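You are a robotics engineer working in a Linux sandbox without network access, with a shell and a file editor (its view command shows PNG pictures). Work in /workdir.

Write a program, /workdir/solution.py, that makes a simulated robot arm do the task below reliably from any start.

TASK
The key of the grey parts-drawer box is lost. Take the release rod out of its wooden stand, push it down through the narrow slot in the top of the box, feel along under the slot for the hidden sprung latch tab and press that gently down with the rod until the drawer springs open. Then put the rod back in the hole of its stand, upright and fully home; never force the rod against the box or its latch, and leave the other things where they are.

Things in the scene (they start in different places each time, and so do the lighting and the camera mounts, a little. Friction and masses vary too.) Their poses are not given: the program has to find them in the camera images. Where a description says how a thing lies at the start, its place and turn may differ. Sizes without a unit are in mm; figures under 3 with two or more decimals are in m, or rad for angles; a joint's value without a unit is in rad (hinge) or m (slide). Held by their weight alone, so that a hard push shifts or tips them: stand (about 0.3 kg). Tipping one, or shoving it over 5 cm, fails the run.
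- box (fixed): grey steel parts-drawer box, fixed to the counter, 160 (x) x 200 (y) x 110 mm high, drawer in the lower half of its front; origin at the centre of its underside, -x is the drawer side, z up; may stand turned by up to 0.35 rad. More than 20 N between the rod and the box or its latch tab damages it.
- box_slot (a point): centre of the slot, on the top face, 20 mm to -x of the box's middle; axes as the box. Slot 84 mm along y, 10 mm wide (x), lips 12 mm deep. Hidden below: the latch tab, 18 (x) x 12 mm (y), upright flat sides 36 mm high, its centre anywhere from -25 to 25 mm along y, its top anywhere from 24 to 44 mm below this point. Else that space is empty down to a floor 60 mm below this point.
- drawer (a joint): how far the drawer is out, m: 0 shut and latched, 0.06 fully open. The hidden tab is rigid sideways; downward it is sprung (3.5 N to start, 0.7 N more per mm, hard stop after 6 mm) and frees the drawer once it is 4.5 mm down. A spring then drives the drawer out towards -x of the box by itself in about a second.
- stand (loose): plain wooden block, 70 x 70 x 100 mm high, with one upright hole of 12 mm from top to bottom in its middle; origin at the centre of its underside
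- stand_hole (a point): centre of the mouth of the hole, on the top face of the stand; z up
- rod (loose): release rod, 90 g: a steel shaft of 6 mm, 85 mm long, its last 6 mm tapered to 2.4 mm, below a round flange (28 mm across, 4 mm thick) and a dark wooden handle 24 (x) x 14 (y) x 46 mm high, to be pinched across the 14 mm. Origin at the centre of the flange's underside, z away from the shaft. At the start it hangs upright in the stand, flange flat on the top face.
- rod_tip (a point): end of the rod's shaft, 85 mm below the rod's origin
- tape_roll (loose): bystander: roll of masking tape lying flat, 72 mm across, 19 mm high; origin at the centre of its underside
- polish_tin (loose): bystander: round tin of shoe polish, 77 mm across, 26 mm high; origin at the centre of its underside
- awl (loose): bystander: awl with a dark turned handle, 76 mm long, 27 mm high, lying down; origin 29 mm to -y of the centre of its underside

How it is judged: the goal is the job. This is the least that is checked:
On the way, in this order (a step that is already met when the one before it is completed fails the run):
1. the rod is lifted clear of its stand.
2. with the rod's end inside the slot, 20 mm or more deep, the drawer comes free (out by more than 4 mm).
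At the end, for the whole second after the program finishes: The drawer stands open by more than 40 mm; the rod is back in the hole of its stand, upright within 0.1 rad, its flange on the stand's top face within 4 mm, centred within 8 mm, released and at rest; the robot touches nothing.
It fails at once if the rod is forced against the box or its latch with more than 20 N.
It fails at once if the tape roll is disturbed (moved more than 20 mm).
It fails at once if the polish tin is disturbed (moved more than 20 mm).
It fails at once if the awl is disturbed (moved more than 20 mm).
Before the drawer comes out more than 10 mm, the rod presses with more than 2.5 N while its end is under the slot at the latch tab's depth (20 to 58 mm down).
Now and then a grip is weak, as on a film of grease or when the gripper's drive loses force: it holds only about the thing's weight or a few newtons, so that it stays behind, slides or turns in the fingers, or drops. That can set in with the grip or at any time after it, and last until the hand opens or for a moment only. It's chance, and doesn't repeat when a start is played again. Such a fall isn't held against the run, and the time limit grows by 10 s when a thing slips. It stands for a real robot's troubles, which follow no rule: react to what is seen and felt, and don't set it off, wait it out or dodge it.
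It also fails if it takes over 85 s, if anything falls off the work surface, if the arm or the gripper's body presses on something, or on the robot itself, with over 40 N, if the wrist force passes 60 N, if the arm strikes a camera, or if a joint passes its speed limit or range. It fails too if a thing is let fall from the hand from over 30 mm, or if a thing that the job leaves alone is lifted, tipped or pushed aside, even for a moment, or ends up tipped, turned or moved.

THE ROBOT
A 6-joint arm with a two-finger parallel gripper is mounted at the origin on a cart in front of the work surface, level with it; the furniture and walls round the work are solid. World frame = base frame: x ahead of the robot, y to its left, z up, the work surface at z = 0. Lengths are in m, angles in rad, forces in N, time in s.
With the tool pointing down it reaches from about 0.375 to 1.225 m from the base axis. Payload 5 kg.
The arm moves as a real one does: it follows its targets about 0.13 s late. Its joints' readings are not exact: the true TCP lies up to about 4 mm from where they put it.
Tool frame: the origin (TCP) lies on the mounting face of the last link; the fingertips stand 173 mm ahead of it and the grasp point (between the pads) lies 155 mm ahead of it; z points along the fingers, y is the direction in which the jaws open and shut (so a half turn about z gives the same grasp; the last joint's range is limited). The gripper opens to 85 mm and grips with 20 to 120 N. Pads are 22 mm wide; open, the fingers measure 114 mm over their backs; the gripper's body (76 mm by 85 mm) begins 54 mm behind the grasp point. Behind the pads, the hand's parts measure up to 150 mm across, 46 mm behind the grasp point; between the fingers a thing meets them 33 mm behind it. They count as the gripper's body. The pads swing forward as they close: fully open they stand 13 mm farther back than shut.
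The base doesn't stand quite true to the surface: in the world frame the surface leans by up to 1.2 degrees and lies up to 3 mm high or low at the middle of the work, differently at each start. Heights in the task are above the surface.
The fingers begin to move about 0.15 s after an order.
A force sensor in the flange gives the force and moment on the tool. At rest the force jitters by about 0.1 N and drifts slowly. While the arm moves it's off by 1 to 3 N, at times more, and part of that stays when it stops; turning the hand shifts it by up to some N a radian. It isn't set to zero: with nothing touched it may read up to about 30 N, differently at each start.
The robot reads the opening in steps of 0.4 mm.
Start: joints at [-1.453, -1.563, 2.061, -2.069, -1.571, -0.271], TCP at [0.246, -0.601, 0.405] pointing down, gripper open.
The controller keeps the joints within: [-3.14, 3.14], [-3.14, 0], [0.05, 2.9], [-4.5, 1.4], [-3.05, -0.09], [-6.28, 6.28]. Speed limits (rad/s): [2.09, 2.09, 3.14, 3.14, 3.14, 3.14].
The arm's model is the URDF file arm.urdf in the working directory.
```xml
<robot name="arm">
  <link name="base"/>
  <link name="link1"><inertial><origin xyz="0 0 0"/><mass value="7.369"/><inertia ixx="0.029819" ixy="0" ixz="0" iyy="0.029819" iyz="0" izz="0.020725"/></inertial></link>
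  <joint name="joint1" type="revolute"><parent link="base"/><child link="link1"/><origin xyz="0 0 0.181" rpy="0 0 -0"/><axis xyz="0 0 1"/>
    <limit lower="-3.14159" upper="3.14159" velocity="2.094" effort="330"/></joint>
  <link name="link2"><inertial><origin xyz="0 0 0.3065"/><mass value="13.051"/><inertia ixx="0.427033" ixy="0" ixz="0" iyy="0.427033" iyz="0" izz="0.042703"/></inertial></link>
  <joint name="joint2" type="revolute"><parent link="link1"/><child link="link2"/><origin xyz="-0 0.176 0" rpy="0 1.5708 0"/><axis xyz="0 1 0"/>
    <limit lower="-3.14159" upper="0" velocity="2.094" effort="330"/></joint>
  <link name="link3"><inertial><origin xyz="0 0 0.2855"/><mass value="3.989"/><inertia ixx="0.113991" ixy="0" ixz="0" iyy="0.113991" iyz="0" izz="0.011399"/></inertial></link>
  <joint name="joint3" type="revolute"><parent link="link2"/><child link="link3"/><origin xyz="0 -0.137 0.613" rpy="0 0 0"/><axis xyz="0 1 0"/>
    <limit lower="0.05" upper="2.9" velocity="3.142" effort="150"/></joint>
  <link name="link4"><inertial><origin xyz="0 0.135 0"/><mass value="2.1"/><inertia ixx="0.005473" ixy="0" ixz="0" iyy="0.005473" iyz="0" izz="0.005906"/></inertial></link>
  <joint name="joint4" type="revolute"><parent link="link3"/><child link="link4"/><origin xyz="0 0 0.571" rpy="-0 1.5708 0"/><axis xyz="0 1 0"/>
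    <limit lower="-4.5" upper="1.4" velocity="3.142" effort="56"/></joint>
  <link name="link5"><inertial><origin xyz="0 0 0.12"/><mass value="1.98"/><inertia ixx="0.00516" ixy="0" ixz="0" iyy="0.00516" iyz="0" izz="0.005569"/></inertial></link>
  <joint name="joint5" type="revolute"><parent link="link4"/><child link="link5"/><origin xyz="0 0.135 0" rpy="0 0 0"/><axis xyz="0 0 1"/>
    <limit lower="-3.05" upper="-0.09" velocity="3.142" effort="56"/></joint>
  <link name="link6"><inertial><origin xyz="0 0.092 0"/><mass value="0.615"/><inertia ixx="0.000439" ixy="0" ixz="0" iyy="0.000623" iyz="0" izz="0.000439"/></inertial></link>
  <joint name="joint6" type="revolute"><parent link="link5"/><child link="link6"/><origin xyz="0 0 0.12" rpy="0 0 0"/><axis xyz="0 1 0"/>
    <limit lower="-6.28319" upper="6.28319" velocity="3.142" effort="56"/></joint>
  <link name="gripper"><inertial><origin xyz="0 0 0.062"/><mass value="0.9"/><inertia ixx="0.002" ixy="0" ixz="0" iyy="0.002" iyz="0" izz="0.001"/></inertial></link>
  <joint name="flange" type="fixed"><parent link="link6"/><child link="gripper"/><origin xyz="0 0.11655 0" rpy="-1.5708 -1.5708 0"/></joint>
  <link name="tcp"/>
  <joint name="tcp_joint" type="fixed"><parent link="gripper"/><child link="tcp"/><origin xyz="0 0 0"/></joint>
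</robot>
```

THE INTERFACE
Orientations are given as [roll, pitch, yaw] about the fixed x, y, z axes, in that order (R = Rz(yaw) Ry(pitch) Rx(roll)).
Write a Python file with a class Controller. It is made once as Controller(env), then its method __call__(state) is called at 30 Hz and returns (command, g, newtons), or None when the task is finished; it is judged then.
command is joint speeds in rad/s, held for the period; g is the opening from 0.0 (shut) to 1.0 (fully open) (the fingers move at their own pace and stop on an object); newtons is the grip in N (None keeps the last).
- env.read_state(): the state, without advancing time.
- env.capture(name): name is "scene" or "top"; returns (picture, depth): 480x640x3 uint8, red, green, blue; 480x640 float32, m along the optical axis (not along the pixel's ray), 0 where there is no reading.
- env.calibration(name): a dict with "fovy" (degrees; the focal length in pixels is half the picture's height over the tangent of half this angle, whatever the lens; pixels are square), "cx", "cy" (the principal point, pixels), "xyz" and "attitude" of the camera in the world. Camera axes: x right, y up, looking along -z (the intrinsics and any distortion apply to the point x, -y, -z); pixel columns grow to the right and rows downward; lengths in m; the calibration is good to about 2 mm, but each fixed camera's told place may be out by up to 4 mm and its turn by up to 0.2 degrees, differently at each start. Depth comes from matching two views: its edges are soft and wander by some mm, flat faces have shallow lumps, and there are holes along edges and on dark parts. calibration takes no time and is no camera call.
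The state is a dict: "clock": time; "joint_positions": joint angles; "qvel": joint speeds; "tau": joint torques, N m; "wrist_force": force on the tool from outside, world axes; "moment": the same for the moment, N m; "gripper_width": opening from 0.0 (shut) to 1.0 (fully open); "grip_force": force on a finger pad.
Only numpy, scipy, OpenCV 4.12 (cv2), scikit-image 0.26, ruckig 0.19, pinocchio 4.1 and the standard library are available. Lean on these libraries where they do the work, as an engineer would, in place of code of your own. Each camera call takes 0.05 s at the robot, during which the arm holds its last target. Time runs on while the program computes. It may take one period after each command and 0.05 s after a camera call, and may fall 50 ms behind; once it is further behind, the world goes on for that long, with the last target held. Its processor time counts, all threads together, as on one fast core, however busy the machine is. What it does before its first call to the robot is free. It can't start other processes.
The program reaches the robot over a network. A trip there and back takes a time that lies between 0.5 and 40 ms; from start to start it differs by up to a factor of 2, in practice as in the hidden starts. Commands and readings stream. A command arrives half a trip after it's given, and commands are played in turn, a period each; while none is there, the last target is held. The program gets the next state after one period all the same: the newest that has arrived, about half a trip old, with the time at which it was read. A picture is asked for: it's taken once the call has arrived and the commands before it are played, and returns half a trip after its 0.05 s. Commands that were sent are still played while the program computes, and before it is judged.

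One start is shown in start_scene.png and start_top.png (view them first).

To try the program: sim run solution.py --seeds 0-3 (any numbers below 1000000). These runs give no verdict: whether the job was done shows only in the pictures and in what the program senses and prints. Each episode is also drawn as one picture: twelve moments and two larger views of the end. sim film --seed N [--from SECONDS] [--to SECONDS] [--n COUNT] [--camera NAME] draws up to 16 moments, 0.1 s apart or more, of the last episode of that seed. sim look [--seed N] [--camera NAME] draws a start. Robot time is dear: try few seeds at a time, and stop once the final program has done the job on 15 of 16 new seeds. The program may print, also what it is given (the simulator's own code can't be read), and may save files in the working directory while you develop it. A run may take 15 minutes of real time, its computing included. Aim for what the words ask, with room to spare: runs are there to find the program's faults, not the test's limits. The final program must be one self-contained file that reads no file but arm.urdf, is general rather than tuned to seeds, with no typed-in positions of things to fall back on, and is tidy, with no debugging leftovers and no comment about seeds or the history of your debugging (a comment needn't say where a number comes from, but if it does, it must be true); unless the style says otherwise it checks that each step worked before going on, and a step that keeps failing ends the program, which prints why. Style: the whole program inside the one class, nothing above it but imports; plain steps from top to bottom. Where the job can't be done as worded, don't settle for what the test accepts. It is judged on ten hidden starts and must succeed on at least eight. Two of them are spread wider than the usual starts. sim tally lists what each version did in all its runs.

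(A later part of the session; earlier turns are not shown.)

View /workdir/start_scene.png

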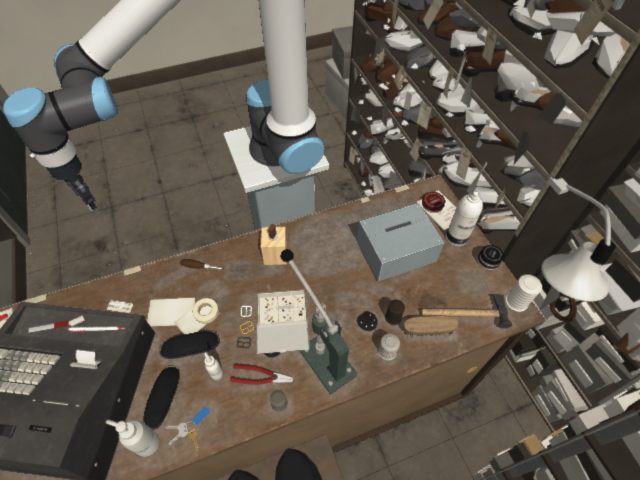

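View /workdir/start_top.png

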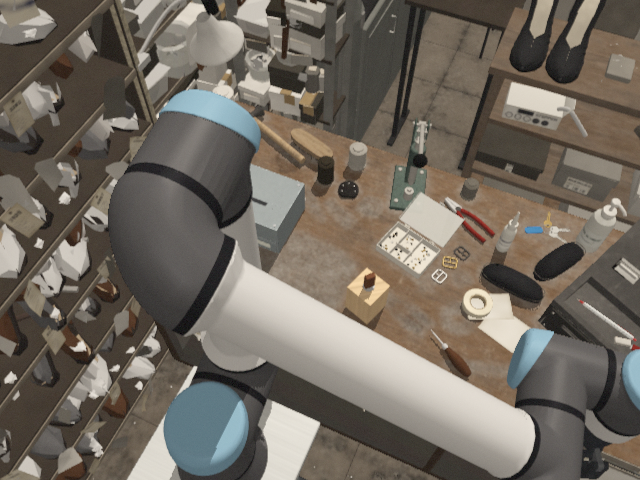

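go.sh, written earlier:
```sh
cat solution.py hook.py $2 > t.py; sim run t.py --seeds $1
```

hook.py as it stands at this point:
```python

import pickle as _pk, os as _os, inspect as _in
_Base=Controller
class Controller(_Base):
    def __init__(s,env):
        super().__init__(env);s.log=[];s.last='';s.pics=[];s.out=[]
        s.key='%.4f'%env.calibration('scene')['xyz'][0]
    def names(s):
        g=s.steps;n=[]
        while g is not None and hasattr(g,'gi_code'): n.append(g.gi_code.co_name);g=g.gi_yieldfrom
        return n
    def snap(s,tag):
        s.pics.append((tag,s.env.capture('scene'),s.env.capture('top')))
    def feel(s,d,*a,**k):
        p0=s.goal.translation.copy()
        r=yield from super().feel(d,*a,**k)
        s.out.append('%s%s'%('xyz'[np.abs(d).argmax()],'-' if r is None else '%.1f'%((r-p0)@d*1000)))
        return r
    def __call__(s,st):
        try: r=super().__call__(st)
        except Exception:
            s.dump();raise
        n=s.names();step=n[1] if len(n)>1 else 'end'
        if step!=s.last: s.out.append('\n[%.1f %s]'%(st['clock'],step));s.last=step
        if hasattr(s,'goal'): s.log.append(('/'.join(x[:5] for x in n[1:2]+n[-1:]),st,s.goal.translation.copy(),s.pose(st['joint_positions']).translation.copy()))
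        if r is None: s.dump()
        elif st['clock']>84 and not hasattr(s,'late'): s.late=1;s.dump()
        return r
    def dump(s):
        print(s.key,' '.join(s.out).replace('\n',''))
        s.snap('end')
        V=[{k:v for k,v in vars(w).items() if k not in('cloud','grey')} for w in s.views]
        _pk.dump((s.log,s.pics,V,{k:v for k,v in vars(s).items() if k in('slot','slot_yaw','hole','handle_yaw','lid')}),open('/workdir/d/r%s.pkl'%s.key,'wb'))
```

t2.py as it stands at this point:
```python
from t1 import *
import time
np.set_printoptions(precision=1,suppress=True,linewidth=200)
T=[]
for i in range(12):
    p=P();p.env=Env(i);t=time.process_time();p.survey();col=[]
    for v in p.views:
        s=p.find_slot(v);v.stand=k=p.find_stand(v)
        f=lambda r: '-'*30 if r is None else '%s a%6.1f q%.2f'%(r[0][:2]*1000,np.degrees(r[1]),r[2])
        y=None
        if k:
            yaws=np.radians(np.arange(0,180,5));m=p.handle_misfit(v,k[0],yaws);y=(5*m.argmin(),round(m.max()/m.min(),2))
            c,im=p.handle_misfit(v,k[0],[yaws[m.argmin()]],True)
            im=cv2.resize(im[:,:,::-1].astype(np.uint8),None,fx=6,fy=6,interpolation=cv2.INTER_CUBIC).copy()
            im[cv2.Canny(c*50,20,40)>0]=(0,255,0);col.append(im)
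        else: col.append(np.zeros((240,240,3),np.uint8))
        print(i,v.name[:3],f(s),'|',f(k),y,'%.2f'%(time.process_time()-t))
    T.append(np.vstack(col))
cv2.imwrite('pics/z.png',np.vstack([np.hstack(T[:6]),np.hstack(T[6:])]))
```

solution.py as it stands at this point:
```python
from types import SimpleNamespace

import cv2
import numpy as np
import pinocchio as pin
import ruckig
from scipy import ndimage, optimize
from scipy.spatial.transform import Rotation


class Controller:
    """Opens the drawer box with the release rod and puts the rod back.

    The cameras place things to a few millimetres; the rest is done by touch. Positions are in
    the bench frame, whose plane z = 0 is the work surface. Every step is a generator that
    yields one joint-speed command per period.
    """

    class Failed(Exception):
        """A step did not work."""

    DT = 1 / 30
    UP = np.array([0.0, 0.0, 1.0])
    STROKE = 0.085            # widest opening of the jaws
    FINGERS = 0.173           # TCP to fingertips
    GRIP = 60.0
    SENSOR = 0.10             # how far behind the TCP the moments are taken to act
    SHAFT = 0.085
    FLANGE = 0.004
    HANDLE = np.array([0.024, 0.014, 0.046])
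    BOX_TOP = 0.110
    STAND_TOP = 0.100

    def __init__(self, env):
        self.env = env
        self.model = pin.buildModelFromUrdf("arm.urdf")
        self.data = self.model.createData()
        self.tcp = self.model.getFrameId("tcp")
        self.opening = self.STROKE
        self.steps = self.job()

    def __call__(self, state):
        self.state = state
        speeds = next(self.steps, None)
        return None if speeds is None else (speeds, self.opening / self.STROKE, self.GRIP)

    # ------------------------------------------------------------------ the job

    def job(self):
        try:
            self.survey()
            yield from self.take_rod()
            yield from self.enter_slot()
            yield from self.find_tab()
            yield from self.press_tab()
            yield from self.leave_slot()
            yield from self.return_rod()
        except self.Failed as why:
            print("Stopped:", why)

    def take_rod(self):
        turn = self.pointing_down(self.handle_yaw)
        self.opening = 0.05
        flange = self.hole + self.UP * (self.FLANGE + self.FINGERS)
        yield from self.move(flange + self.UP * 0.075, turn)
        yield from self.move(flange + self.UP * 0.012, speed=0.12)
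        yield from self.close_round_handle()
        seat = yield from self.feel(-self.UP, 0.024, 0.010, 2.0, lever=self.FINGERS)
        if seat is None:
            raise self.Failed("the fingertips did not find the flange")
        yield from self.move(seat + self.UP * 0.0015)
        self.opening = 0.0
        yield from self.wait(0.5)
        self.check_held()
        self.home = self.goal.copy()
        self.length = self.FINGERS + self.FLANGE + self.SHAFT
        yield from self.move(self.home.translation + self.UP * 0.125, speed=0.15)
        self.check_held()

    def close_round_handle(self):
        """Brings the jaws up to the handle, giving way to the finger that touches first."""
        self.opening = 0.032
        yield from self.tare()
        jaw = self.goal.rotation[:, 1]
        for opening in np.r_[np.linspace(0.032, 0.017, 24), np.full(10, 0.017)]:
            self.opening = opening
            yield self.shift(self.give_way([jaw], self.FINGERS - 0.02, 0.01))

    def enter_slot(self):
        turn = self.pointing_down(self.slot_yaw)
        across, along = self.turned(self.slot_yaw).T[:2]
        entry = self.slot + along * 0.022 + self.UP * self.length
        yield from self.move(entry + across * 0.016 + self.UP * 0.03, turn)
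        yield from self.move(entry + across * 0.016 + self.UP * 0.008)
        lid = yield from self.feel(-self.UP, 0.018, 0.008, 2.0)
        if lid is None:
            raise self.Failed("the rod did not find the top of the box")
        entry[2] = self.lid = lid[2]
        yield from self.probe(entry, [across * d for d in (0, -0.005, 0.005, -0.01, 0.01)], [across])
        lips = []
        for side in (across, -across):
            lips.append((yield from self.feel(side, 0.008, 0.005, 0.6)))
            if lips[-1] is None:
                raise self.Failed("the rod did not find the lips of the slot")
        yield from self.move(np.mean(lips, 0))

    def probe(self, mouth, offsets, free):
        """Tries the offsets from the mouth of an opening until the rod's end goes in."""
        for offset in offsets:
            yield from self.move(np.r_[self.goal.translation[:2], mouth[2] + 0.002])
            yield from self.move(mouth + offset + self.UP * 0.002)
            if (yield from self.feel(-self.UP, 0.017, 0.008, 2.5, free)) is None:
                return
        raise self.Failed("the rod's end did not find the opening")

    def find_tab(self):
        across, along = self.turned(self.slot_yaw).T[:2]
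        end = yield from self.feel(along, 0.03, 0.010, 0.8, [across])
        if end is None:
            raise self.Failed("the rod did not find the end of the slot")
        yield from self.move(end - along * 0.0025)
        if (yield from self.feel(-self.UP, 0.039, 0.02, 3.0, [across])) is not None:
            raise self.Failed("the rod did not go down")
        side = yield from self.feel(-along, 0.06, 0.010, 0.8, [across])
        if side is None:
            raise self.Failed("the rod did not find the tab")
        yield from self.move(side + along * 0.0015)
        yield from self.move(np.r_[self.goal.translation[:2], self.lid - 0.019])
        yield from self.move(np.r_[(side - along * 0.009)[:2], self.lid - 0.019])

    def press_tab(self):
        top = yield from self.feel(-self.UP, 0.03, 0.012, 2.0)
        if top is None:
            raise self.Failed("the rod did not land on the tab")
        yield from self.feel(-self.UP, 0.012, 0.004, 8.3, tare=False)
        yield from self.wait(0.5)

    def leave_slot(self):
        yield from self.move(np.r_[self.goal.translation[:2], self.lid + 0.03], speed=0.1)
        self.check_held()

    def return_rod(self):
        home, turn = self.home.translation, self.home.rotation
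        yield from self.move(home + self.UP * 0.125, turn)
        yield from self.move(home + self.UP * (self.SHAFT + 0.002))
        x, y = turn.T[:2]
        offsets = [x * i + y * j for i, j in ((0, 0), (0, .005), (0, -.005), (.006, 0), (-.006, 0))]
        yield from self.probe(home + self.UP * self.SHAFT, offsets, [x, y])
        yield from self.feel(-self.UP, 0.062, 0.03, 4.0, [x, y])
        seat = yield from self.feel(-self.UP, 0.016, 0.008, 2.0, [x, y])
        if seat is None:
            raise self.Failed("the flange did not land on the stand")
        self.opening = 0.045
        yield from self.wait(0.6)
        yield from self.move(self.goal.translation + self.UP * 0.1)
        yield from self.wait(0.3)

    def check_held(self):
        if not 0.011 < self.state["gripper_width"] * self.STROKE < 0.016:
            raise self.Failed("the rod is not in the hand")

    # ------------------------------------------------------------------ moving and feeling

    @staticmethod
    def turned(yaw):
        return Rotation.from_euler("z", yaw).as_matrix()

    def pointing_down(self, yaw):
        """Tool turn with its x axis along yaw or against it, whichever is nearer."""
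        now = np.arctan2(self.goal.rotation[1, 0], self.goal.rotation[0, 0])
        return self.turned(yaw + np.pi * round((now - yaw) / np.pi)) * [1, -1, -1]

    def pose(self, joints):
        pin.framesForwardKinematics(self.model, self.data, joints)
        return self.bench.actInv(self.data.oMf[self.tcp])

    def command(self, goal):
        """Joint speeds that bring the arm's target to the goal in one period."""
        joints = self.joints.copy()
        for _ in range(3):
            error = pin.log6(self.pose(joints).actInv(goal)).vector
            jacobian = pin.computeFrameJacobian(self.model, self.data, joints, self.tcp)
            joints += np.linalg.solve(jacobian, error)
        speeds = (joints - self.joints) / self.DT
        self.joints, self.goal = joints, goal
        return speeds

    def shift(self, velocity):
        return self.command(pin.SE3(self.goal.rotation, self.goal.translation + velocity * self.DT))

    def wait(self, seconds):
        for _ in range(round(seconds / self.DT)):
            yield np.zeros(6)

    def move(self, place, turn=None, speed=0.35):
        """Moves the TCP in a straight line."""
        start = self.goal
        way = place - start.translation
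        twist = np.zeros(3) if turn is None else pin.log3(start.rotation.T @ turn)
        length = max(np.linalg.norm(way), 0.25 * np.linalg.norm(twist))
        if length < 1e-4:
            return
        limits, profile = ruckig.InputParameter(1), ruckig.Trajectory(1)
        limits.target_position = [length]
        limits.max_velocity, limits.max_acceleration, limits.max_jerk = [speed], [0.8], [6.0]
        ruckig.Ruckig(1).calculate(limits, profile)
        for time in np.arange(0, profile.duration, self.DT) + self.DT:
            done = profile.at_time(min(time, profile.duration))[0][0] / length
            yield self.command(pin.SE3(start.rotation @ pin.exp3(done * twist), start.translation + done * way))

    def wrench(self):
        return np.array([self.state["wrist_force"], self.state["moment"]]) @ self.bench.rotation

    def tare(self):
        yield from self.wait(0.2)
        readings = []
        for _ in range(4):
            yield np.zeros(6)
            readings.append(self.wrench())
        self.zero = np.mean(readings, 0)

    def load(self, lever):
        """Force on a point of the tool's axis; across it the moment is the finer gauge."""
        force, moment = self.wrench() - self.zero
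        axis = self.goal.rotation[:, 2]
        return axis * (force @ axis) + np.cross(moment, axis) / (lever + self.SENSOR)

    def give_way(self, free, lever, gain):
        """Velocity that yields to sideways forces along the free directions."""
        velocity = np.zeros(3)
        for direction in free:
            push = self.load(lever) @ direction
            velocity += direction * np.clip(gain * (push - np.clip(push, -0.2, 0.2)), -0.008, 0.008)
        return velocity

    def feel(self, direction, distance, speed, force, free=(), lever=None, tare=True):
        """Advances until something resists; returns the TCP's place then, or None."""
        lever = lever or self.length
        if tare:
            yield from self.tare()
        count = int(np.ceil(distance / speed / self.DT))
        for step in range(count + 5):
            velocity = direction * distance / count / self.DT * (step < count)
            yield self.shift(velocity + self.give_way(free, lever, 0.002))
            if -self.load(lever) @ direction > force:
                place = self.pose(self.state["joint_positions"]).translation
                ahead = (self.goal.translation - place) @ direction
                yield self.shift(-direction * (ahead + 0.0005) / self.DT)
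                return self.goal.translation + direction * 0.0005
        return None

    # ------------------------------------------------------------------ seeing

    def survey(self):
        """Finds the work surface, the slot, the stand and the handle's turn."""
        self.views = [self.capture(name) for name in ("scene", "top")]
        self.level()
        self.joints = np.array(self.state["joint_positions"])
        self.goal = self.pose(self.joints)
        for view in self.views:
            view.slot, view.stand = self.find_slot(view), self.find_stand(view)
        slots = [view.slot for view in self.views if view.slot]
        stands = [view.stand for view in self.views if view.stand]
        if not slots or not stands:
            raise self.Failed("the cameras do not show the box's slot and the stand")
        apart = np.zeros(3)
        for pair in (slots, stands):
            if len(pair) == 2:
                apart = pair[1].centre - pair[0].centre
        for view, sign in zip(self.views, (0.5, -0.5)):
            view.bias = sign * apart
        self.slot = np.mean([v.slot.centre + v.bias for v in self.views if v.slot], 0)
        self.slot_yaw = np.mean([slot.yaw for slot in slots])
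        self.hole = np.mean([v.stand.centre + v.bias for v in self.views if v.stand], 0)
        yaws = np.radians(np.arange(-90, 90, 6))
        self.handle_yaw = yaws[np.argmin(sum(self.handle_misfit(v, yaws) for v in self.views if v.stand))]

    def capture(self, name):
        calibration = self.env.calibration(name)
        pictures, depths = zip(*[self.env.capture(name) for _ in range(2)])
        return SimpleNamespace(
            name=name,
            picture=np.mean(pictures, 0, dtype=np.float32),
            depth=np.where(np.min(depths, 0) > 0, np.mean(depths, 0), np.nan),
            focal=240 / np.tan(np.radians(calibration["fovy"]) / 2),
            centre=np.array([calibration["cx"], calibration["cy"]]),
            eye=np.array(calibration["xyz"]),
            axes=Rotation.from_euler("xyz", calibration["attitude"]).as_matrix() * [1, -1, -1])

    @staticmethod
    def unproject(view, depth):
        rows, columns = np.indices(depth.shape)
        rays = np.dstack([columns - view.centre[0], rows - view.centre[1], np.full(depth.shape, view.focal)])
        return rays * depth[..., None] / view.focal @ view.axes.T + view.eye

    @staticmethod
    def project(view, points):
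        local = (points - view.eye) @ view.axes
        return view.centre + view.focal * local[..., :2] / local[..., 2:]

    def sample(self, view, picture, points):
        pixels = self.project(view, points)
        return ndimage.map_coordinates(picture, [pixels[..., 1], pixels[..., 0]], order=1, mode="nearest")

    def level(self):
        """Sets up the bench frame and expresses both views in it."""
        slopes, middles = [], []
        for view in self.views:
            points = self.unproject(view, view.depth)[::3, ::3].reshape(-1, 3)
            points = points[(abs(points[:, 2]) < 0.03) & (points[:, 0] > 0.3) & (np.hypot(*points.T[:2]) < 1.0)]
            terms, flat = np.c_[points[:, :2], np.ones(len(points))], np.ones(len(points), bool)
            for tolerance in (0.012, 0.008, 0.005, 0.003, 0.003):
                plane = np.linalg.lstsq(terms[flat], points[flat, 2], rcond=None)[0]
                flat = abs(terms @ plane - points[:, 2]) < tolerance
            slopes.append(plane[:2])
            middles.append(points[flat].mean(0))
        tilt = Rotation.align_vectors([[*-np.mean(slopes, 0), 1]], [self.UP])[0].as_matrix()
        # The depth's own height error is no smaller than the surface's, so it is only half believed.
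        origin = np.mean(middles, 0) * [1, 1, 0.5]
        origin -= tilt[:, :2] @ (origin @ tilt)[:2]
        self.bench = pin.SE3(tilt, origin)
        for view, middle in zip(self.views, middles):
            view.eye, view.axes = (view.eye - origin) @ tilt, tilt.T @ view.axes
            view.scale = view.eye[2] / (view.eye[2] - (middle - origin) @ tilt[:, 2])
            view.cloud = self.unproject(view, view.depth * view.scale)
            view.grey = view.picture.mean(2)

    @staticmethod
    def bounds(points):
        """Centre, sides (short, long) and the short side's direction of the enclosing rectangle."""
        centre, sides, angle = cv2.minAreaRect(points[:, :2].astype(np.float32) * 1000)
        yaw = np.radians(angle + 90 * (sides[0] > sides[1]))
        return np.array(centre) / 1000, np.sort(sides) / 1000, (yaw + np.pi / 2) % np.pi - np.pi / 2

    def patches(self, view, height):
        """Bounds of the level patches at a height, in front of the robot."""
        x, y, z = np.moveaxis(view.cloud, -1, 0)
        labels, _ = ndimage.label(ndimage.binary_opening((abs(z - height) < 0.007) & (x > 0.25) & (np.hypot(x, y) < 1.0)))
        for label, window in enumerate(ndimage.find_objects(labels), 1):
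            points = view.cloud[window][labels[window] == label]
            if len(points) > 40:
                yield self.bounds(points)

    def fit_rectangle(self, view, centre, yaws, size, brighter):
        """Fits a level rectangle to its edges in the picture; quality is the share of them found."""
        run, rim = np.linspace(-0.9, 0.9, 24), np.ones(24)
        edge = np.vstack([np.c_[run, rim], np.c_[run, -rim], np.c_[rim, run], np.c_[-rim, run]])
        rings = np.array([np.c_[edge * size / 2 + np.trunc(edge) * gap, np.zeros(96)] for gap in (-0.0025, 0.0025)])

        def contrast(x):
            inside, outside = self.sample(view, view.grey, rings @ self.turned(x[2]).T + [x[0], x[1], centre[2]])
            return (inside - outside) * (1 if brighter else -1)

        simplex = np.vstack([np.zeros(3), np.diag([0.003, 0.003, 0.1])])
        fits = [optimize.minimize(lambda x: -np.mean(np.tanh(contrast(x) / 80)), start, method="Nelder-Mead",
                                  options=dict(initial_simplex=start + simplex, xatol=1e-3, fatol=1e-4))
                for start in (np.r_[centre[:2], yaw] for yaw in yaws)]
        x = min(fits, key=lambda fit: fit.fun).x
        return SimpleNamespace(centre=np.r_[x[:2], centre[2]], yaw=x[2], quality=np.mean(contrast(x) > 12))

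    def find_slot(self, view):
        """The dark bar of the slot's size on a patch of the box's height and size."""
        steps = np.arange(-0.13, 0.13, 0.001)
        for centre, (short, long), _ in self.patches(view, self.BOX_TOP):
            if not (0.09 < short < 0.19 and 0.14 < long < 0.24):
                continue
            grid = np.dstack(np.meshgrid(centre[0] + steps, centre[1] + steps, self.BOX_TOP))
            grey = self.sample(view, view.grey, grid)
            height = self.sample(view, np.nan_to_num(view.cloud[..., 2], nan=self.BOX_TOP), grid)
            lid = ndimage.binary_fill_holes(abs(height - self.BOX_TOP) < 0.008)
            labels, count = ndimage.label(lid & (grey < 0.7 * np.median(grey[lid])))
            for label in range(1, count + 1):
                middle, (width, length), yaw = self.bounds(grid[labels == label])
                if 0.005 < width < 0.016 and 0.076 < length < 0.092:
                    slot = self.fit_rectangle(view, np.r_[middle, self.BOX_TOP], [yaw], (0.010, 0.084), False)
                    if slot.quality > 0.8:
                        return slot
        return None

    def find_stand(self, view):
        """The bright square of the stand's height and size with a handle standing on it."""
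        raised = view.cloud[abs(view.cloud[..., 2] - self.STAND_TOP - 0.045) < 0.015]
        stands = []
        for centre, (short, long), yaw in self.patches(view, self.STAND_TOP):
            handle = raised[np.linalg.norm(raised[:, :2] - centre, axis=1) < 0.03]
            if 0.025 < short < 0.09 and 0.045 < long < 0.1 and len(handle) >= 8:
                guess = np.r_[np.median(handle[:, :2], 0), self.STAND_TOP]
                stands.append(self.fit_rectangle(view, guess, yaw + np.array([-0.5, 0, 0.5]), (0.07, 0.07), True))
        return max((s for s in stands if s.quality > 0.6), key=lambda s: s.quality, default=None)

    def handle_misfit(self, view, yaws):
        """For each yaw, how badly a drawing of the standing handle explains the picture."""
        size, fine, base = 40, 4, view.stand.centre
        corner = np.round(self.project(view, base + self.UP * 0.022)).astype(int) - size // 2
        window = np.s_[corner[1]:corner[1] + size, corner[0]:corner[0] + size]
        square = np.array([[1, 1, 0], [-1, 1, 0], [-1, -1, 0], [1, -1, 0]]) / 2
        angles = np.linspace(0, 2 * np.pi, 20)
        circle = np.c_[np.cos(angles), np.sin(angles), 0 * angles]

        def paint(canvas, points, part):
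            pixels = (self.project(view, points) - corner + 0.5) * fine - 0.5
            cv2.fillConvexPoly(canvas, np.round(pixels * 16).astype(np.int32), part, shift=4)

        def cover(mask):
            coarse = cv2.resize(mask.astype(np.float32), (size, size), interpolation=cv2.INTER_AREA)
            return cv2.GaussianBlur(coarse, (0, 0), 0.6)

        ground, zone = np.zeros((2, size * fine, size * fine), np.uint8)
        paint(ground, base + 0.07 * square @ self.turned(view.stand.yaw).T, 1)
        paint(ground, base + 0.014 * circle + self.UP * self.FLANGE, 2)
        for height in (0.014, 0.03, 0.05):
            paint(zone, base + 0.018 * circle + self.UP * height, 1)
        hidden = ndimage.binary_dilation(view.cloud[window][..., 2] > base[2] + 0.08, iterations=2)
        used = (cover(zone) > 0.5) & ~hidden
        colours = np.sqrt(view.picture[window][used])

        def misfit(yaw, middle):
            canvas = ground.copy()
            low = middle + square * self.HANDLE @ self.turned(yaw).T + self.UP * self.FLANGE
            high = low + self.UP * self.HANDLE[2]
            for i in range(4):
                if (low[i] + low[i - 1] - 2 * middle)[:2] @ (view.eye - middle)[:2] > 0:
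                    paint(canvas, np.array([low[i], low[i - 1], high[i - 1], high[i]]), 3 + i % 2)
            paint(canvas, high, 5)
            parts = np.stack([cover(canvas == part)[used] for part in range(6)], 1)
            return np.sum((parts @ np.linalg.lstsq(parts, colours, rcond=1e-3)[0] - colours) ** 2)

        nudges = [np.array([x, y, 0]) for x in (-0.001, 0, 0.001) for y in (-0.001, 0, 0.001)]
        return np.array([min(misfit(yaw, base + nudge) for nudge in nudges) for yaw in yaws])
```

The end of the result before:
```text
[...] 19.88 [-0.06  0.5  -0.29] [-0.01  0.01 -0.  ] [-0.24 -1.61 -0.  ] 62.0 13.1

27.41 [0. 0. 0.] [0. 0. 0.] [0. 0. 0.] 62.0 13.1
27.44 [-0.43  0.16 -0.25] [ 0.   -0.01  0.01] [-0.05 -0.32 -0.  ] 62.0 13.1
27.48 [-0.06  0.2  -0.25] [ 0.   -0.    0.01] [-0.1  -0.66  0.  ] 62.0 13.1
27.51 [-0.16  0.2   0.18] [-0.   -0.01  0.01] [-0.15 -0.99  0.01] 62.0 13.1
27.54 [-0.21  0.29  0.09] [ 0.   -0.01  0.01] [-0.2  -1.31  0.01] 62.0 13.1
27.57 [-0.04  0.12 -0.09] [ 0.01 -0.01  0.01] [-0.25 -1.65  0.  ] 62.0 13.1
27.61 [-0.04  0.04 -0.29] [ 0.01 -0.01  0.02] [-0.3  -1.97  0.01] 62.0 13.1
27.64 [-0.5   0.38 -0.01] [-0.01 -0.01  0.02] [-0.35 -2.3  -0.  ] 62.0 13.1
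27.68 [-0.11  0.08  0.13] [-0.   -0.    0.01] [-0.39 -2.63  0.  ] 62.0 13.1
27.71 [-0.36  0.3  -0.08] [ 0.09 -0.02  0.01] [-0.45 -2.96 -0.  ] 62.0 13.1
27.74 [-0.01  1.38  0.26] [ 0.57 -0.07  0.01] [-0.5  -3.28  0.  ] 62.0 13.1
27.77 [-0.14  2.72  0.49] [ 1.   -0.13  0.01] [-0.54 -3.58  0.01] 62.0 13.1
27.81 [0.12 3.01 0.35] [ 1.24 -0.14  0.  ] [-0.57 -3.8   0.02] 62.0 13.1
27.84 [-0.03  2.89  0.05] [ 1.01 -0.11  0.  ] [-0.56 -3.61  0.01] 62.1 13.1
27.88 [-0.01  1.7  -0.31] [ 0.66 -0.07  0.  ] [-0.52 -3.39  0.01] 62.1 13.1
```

```bash
cd /workdir; python - <<'E'
import pickle,numpy as np
np.set_printoptions(precision=2,suppress=True,linewidth=200)
log,pics,V,info=pickle.load(open('d/r1.2400.pkl','rb'))
for a,b in((30.6,32.4),):
  L=[l for l in log if a<l[1]['clock']<b];z=L[0]
  for l in L: print('%.2f'%l[1]['clock'],l[1]['wrist_force']-z[1]['wrist_force'],l[1]['moment']-z[1]['moment'],(l[3]-z[3])*1e3,'%.1f %.1f'%(l[1]['grip_force'],l[1]['gripper_width']*85))
E
```

```text
30.61 [0. 0. 0.] [0. 0. 0.] [0. 0. 0.] 62.0 13.1
30.64 [-0.08  0.04  0.09] [-0.    0.01  0.  ] [ 0.    0.   -0.39] 62.0 13.1
30.68 [-0.16  0.13 -0.3 ] [ 0.    0.02 -0.  ] [-0.    0.01 -0.8 ] 62.0 13.1
30.71 [-0.1   0.04 -0.31] [ 0.01  0.02 -0.01] [-0.01  0.01 -1.2 ] 62.0 13.1
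30.74 [-0.02  0.17 -0.34] [ 0.01  0.03 -0.  ] [ 0.   0.  -1.6] 62.0 13.1
30.77 [-0.25  0.13 -0.22] [ 0.01  0.02 -0.  ] [ 0.  0. -2.] 62.0 13.1
30.81 [-0.1   0.09 -0.03] [-0.    0.02 -0.01] [-0.   0.  -2.4] 62.0 13.1
30.84 [-0.33 -0.27 -0.32] [ 0.    0.02 -0.01] [ 0.   0.  -2.8] 62.0 13.1
30.88 [-0.19 -0.15 -0.38] [-0.    0.01 -0.  ] [-0.01  0.01 -3.2 ] 62.0 13.1
30.91 [-0.52 -0.27  2.03] [ 0.03  0.13 -0.  ] [ 0.    0.01 -3.6 ] 62.3 13.1
30.94 [-1.25  0.29  5.78] [0.1  0.42 0.  ] [ 0.06 -0.01 -3.88] 62.8 13.1
30.98 [-1.25  0.18  5.3 ] [0.13 0.49 0.01] [ 0.13 -0.02 -4.05] 62.8 13.1
31.01 [-1.24 -0.21  4.15] [0.12 0.44 0.01] [ 0.13 -0.02 -3.99] 62.8 13.1
31.04 [-0.33  0.05  1.55] [0.02 0.07 0.  ] [ 0.1  -0.01 -3.78] 62.4 13.1
31.07 [ 0.22 -0.14  0.55] [-0.01 -0.07  0.  ] [ 0.1  -0.02 -3.62] 62.2 13.1
31.11 [-0.08 -0.04  0.15] [-0.   -0.03 -0.  ] [ 0.08 -0.01 -3.54] 62.2 13.1
31.14 [-0.36  0.28  0.35] [-0.01 -0.03 -0.  ] [ 0.07 -0.01 -3.54] 62.2 13.1
31.18 [-0.02  0.05  0.49] [-0.   -0.03 -0.  ] [ 0.06 -0.01 -3.58] 62.2 13.1
31.21 [-0.43  0.04  1.41] [ 0.    0.01 -0.  ] [ 0.07 -0.01 -3.64] 62.2 13.1
31.24 [-0.24 -0.37  2.34] [ 0.01  0.07 -0.01] [ 0.08 -0.01 -3.7 ] 62.2 13.1
31.27 [-0.7  -0.18  3.15] [ 0.02  0.13 -0.01] [ 0.09 -0.   -3.78] 62.3 13.1
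31.31 [-0.49  0.01  3.77] [ 0.03  0.18 -0.01] [ 0.11 -0.01 -3.85] 62.4 13.1
31.34 [-0.68 -0.05  4.61] [ 0.05  0.23 -0.01] [ 0.14 -0.02 -3.93] 62.5 13.1
31.38 [-0.7  -0.22  5.25] [ 0.06  0.28 -0.  ] [ 0.16 -0.02 -4.01] 62.6 13.1
31.41 [-1.    0.23  5.75] [ 0.09  0.33 -0.  ] [ 0.18 -0.02 -4.09] 62.6 13.1
31.44 [-0.91  0.03  6.23] [ 0.1   0.37 -0.  ] [ 0.2  -0.03 -4.17] 62.7 13.1
31.48 [-1.01  0.1   5.72] [ 0.09  0.38 -0.  ] [ 0.21 -0.03 -4.28] 62.7 13.1
31.51 [-1.41 -0.07  6.19] [ 0.09  0.4  -0.  ] [ 0.21 -0.03 -4.41] 62.7 13.1
31.54 [-1.36 -0.    6.44] [ 0.08  0.41 -0.  ] [ 0.21 -0.03 -4.54] 62.7 13.1
31.57 [-1.4  -0.12  5.94] [ 0.08  0.4  -0.01] [ 0.21 -0.03 -4.66] 62.7 13.1
31.61 [-1.22  0.05  6.3 ] [ 0.08  0.4  -0.01] [ 0.22 -0.04 -4.8 ] 62.7 13.1
31.64 [-1.2  -0.32  6.48] [ 0.08  0.41 -0.  ] [ 0.22 -0.03 -4.93] 62.7 13.1
31.68 [-1.53 -0.02  6.34] [ 0.09  0.41 -0.  ] [ 0.22 -0.03 -5.06] 62.7 13.1
31.71 [-1.39  0.06  6.33] [ 0.09  0.42 -0.  ] [ 0.22 -0.02 -5.19] 62.7 13.1
31.74 [-1.38 -0.25  6.52] [ 0.09  0.42 -0.01] [ 0.23 -0.03 -5.31] 62.7 13.1
31.77 [-1.63 -0.27  6.69] [ 0.09  0.44 -0.01] [ 0.22 -0.03 -5.44] 62.7 13.1
31.81 [-1.54  0.01  6.47] [ 0.08  0.44 -0.01] [ 0.22 -0.03 -5.56] 62.8 13.1
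31.84 [-1.37 -0.13  7.04] [ 0.09  0.45 -0.01] [ 0.22 -0.04 -5.7 ] 62.8 13.1
31.88 [-1.57  0.03  6.91] [ 0.1   0.46 -0.01] [ 0.23 -0.04 -5.82] 62.8 13.1
31.91 [-1.35 -0.07  7.24] [ 0.09  0.47 -0.  ] [ 0.23 -0.04 -5.96] 62.8 13.1
31.94 [-1.42 -0.22  7.14] [ 0.1   0.47 -0.01] [ 0.23 -0.03 -6.09] 62.8 13.1
31.98 [-1.64 -0.28  7.18] [ 0.1   0.47 -0.  ] [ 0.24 -0.04 -6.22] 62.8 13.1
32.01 [-1.39 -0.25  7.47] [ 0.1   0.48 -0.  ] [ 0.24 -0.03 -6.35] 62.8 13.1
32.04 [-1.53 -0.02  7.32] [0.09 0.48 0.  ] [ 0.24 -0.03 -6.47] 62.8 13.1
32.08 [-1.78 -0.25  7.82] [ 0.09  0.5  -0.  ] [ 0.24 -0.03 -6.6 ] 62.8 13.1
32.11 [-1.75 -0.08  7.22] [ 0.1  0.5 -0. ] [ 0.24 -0.04 -6.73] 62.8 13.1
32.14 [-1.34 -0.28  6.97] [ 0.09  0.46 -0.01] [ 0.24 -0.03 -6.81] 62.8 13.1
32.17 [-1.35 -0.17  5.42] [ 0.07  0.4  -0.01] [ 0.2  -0.03 -6.72] 62.8 13.1
32.21 [-1.19  0.09  3.69] [ 0.06  0.34 -0.  ] [ 0.16 -0.03 -6.53] 62.8 13.1
32.24 [-0.88  0.11  2.99] [ 0.06  0.28 -0.  ] [ 0.14 -0.02 -6.33] 62.7 13.1
32.27 [-0.87  0.06  2.22] [ 0.04  0.23 -0.  ] [ 0.11 -0.02 -6.22] 62.6 13.1
32.31 [-0.65  0.06  2.23] [ 0.02  0.18 -0.01] [ 0.11 -0.01 -6.13] 62.6 13.1
32.34 [-0.37 -0.2   2.25] [ 0.02  0.14 -0.01] [ 0.1  -0.01 -6.09] 62.6 13.1
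32.38 [-0.42 -0.34  1.94] [ 0.01  0.13 -0.01] [ 0.09 -0.01 -6.05] 62.6 13.1
```

```bash
cd /workdir; python - <<'E'
s=open('solution.py').read()
s=s.replace("SENSOR = 0.10 ","SENSOR = 0.12 ")
s=s.replace("flange + self.UP * 0.012, speed","flange + self.UP * 0.009, speed").replace("self.feel(-self.UP, 0.024, 0.010, 2.0, lever","self.feel(-self.UP, 0.018, 0.004, 1.5, lever")
s=s.replace("seat + self.UP * 0.0015","seat + self.UP * 0.0007")
s=s.replace("self.UP * 0.125","self.UP * 0.135")
s=s.replace("""self.UP * 0.03, turn)
        yield from self.move(entry + across * 0.016 + self.UP * 0.008)
        lid = yield from self.feel(-self.UP, 0.018, 0.008, 2.0)""","""self.UP * 0.04, turn)
        lid = yield from self.feel(-self.UP, 0.052, 0.012, 2.0)""")
s=s.replace("0.017, 0.008, 2.5, free","0.022, 0.010, 2.5, free").replace("0.039, 0.02, 3.0","0.034, 0.02, 3.0")
s=s.replace("0.012, 0.004, 8.3, tare=False","0.0069, 0.004, 13.0, tare=False")
s=s.replace("self.lid + 0.03]","self.lid + 0.04]").replace("0.062, 0.03, 4.0","0.058, 0.025, 4.0").replace("0.016, 0.008, 2.0, [x, y]","0.016, 0.006, 2.0, [x, y]")
s=s.replace("lever, 0.002))","lever, 0.0015))")
open('solution.py','w').write(s)
s=open('hook.py').read()
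s=s.replace("        if step!=s.last: ","        if step!=s.last and step in('leave_slot','return_rod'): s.snap(step)\n        if st['gripper_width']<.18 and 1<st['grip_force']<40 and s.opening==0 and s.log and s.log[-1][1]['grip_force']>=40: s.out.append('WEAK@%.1f'%st['clock'])\n        if step!=s.last: ")
open('hook.py','w').write(s)
E
sh go.sh 0-3; cat > sn.py <<'E'
import pickle,sys,cv2,numpy as np,glob,os
from types import SimpleNamespace as N
from solution import Controller as C
rows=[]
for f in sorted(glob.glob('d/r*'),key=os.path.getmtime)[-int(sys.argv[1]):]:
    log,pics,V,info=pickle.load(open(f,'rb'));r=[]
    def crop(p,k,c):
        u,v=C.project(N(**V[k]),c).astype(int);im=np.pad(p[k+1][0],((99,99),(99,99),(0,0)))[v+39:v+159,u+39:u+159,::-1]
        im=cv2.resize(im,None,fx=2.5,fy=2.5,interpolation=2);cv2.putText(im,f[3:9]+p[0],(2,12),0,.5,(0,255,255));return im
    for p in pics[-3:]: r.append(crop(p,0,info['slot']))
    r+=[crop(pics[-1],1,info['slot']),crop(pics[-1],0,info['hole'])]
    rows.append(np.hstack(r+[r[0]*0]*(5-len(r))))
cv2.imwrite('pics/z.png',np.vstack(rows))
E
python sn.py 4
```

View /workdir/pics/z.png

```text
seed 0: ran (45.56 s, 0.28 s of it while the program computed)
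  peaks (forces smoothed over 0.04 s; joint_speed as a share of its limit): {'wrist_N': 9.56, 'joint_speed': 0.4}
  printed:
    1.2340 [0.0 take_rod] z8.6 [9.6 enter_slot] z39.1 z- x1.2 x4.0 [20.5 find_tab] y18.5 z- y12.6 [28.3 press_tab] z6.7 z- [31.8 leave_slot] [32.9 return_rod] z- z- z7.0 [44.1 end]
seed 1: ran (48.52 s, 0.26 s of it while the program computed)
  peaks (forces smoothed over 0.04 s; joint_speed as a share of its limit): {'wrist_N': 8.17, 'joint_speed': 0.4}
  printed:
    1.2687 [0.0 take_rod] z6.5 [8.7 enter_slot] z37.6 z- x2.4 x3.8 [19.9 find_tab] y17.6 z- y37.9 [30.2 press_tab] z16.4 z- [34.4 leave_slot] [35.7 return_rod] z- z- z7.0 [47.1 end]
seed 2: ran (45.45 s, 0.18 s of it while the program computed)
  peaks (forces smoothed over 0.04 s; joint_speed as a share of its limit): {'wrist_N': 8.1, 'joint_speed': 0.42}
  printed:
    1.2253 [0.0 take_rod] z7.8 [9.0 enter_slot] WEAK@13.0 z35.6 z- x1.0 x3.8 [19.7 find_tab] y15.6 z- y23.3 [28.3 press_tab] z10.4 z- [32.0 leave_slot] [33.2 return_rod] z- z- z3.8 [44.0 end]
seed 3: ran (49.36 s, 0.26 s of it while the program computed)
  peaks (forces smoothed over 0.04 s; joint_speed as a share of its limit): {'wrist_N': 9.85, 'joint_speed': 0.38}
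  printed:
    1.2143 [0.0 take_rod] z6.1 [8.7 enter_slot] z35.0 z- x1.9 x3.8 [19.4 find_tab] y21.5 z- y48.5 [31.1 press_tab] z16.6 z- [35.4 leave_slot] [36.7 return_rod] z- z- z7.0 [47.9 end]
seed 0 drawn, picture: /workdir/pics/film_19_0.png
seed 1 drawn, picture: /workdir/pics/film_19_1.png
seed 2 drawn, picture: /workdir/pics/film_19_2.png
seed 3 drawn, picture: /workdir/pics/film_19_3.png
4 run
```

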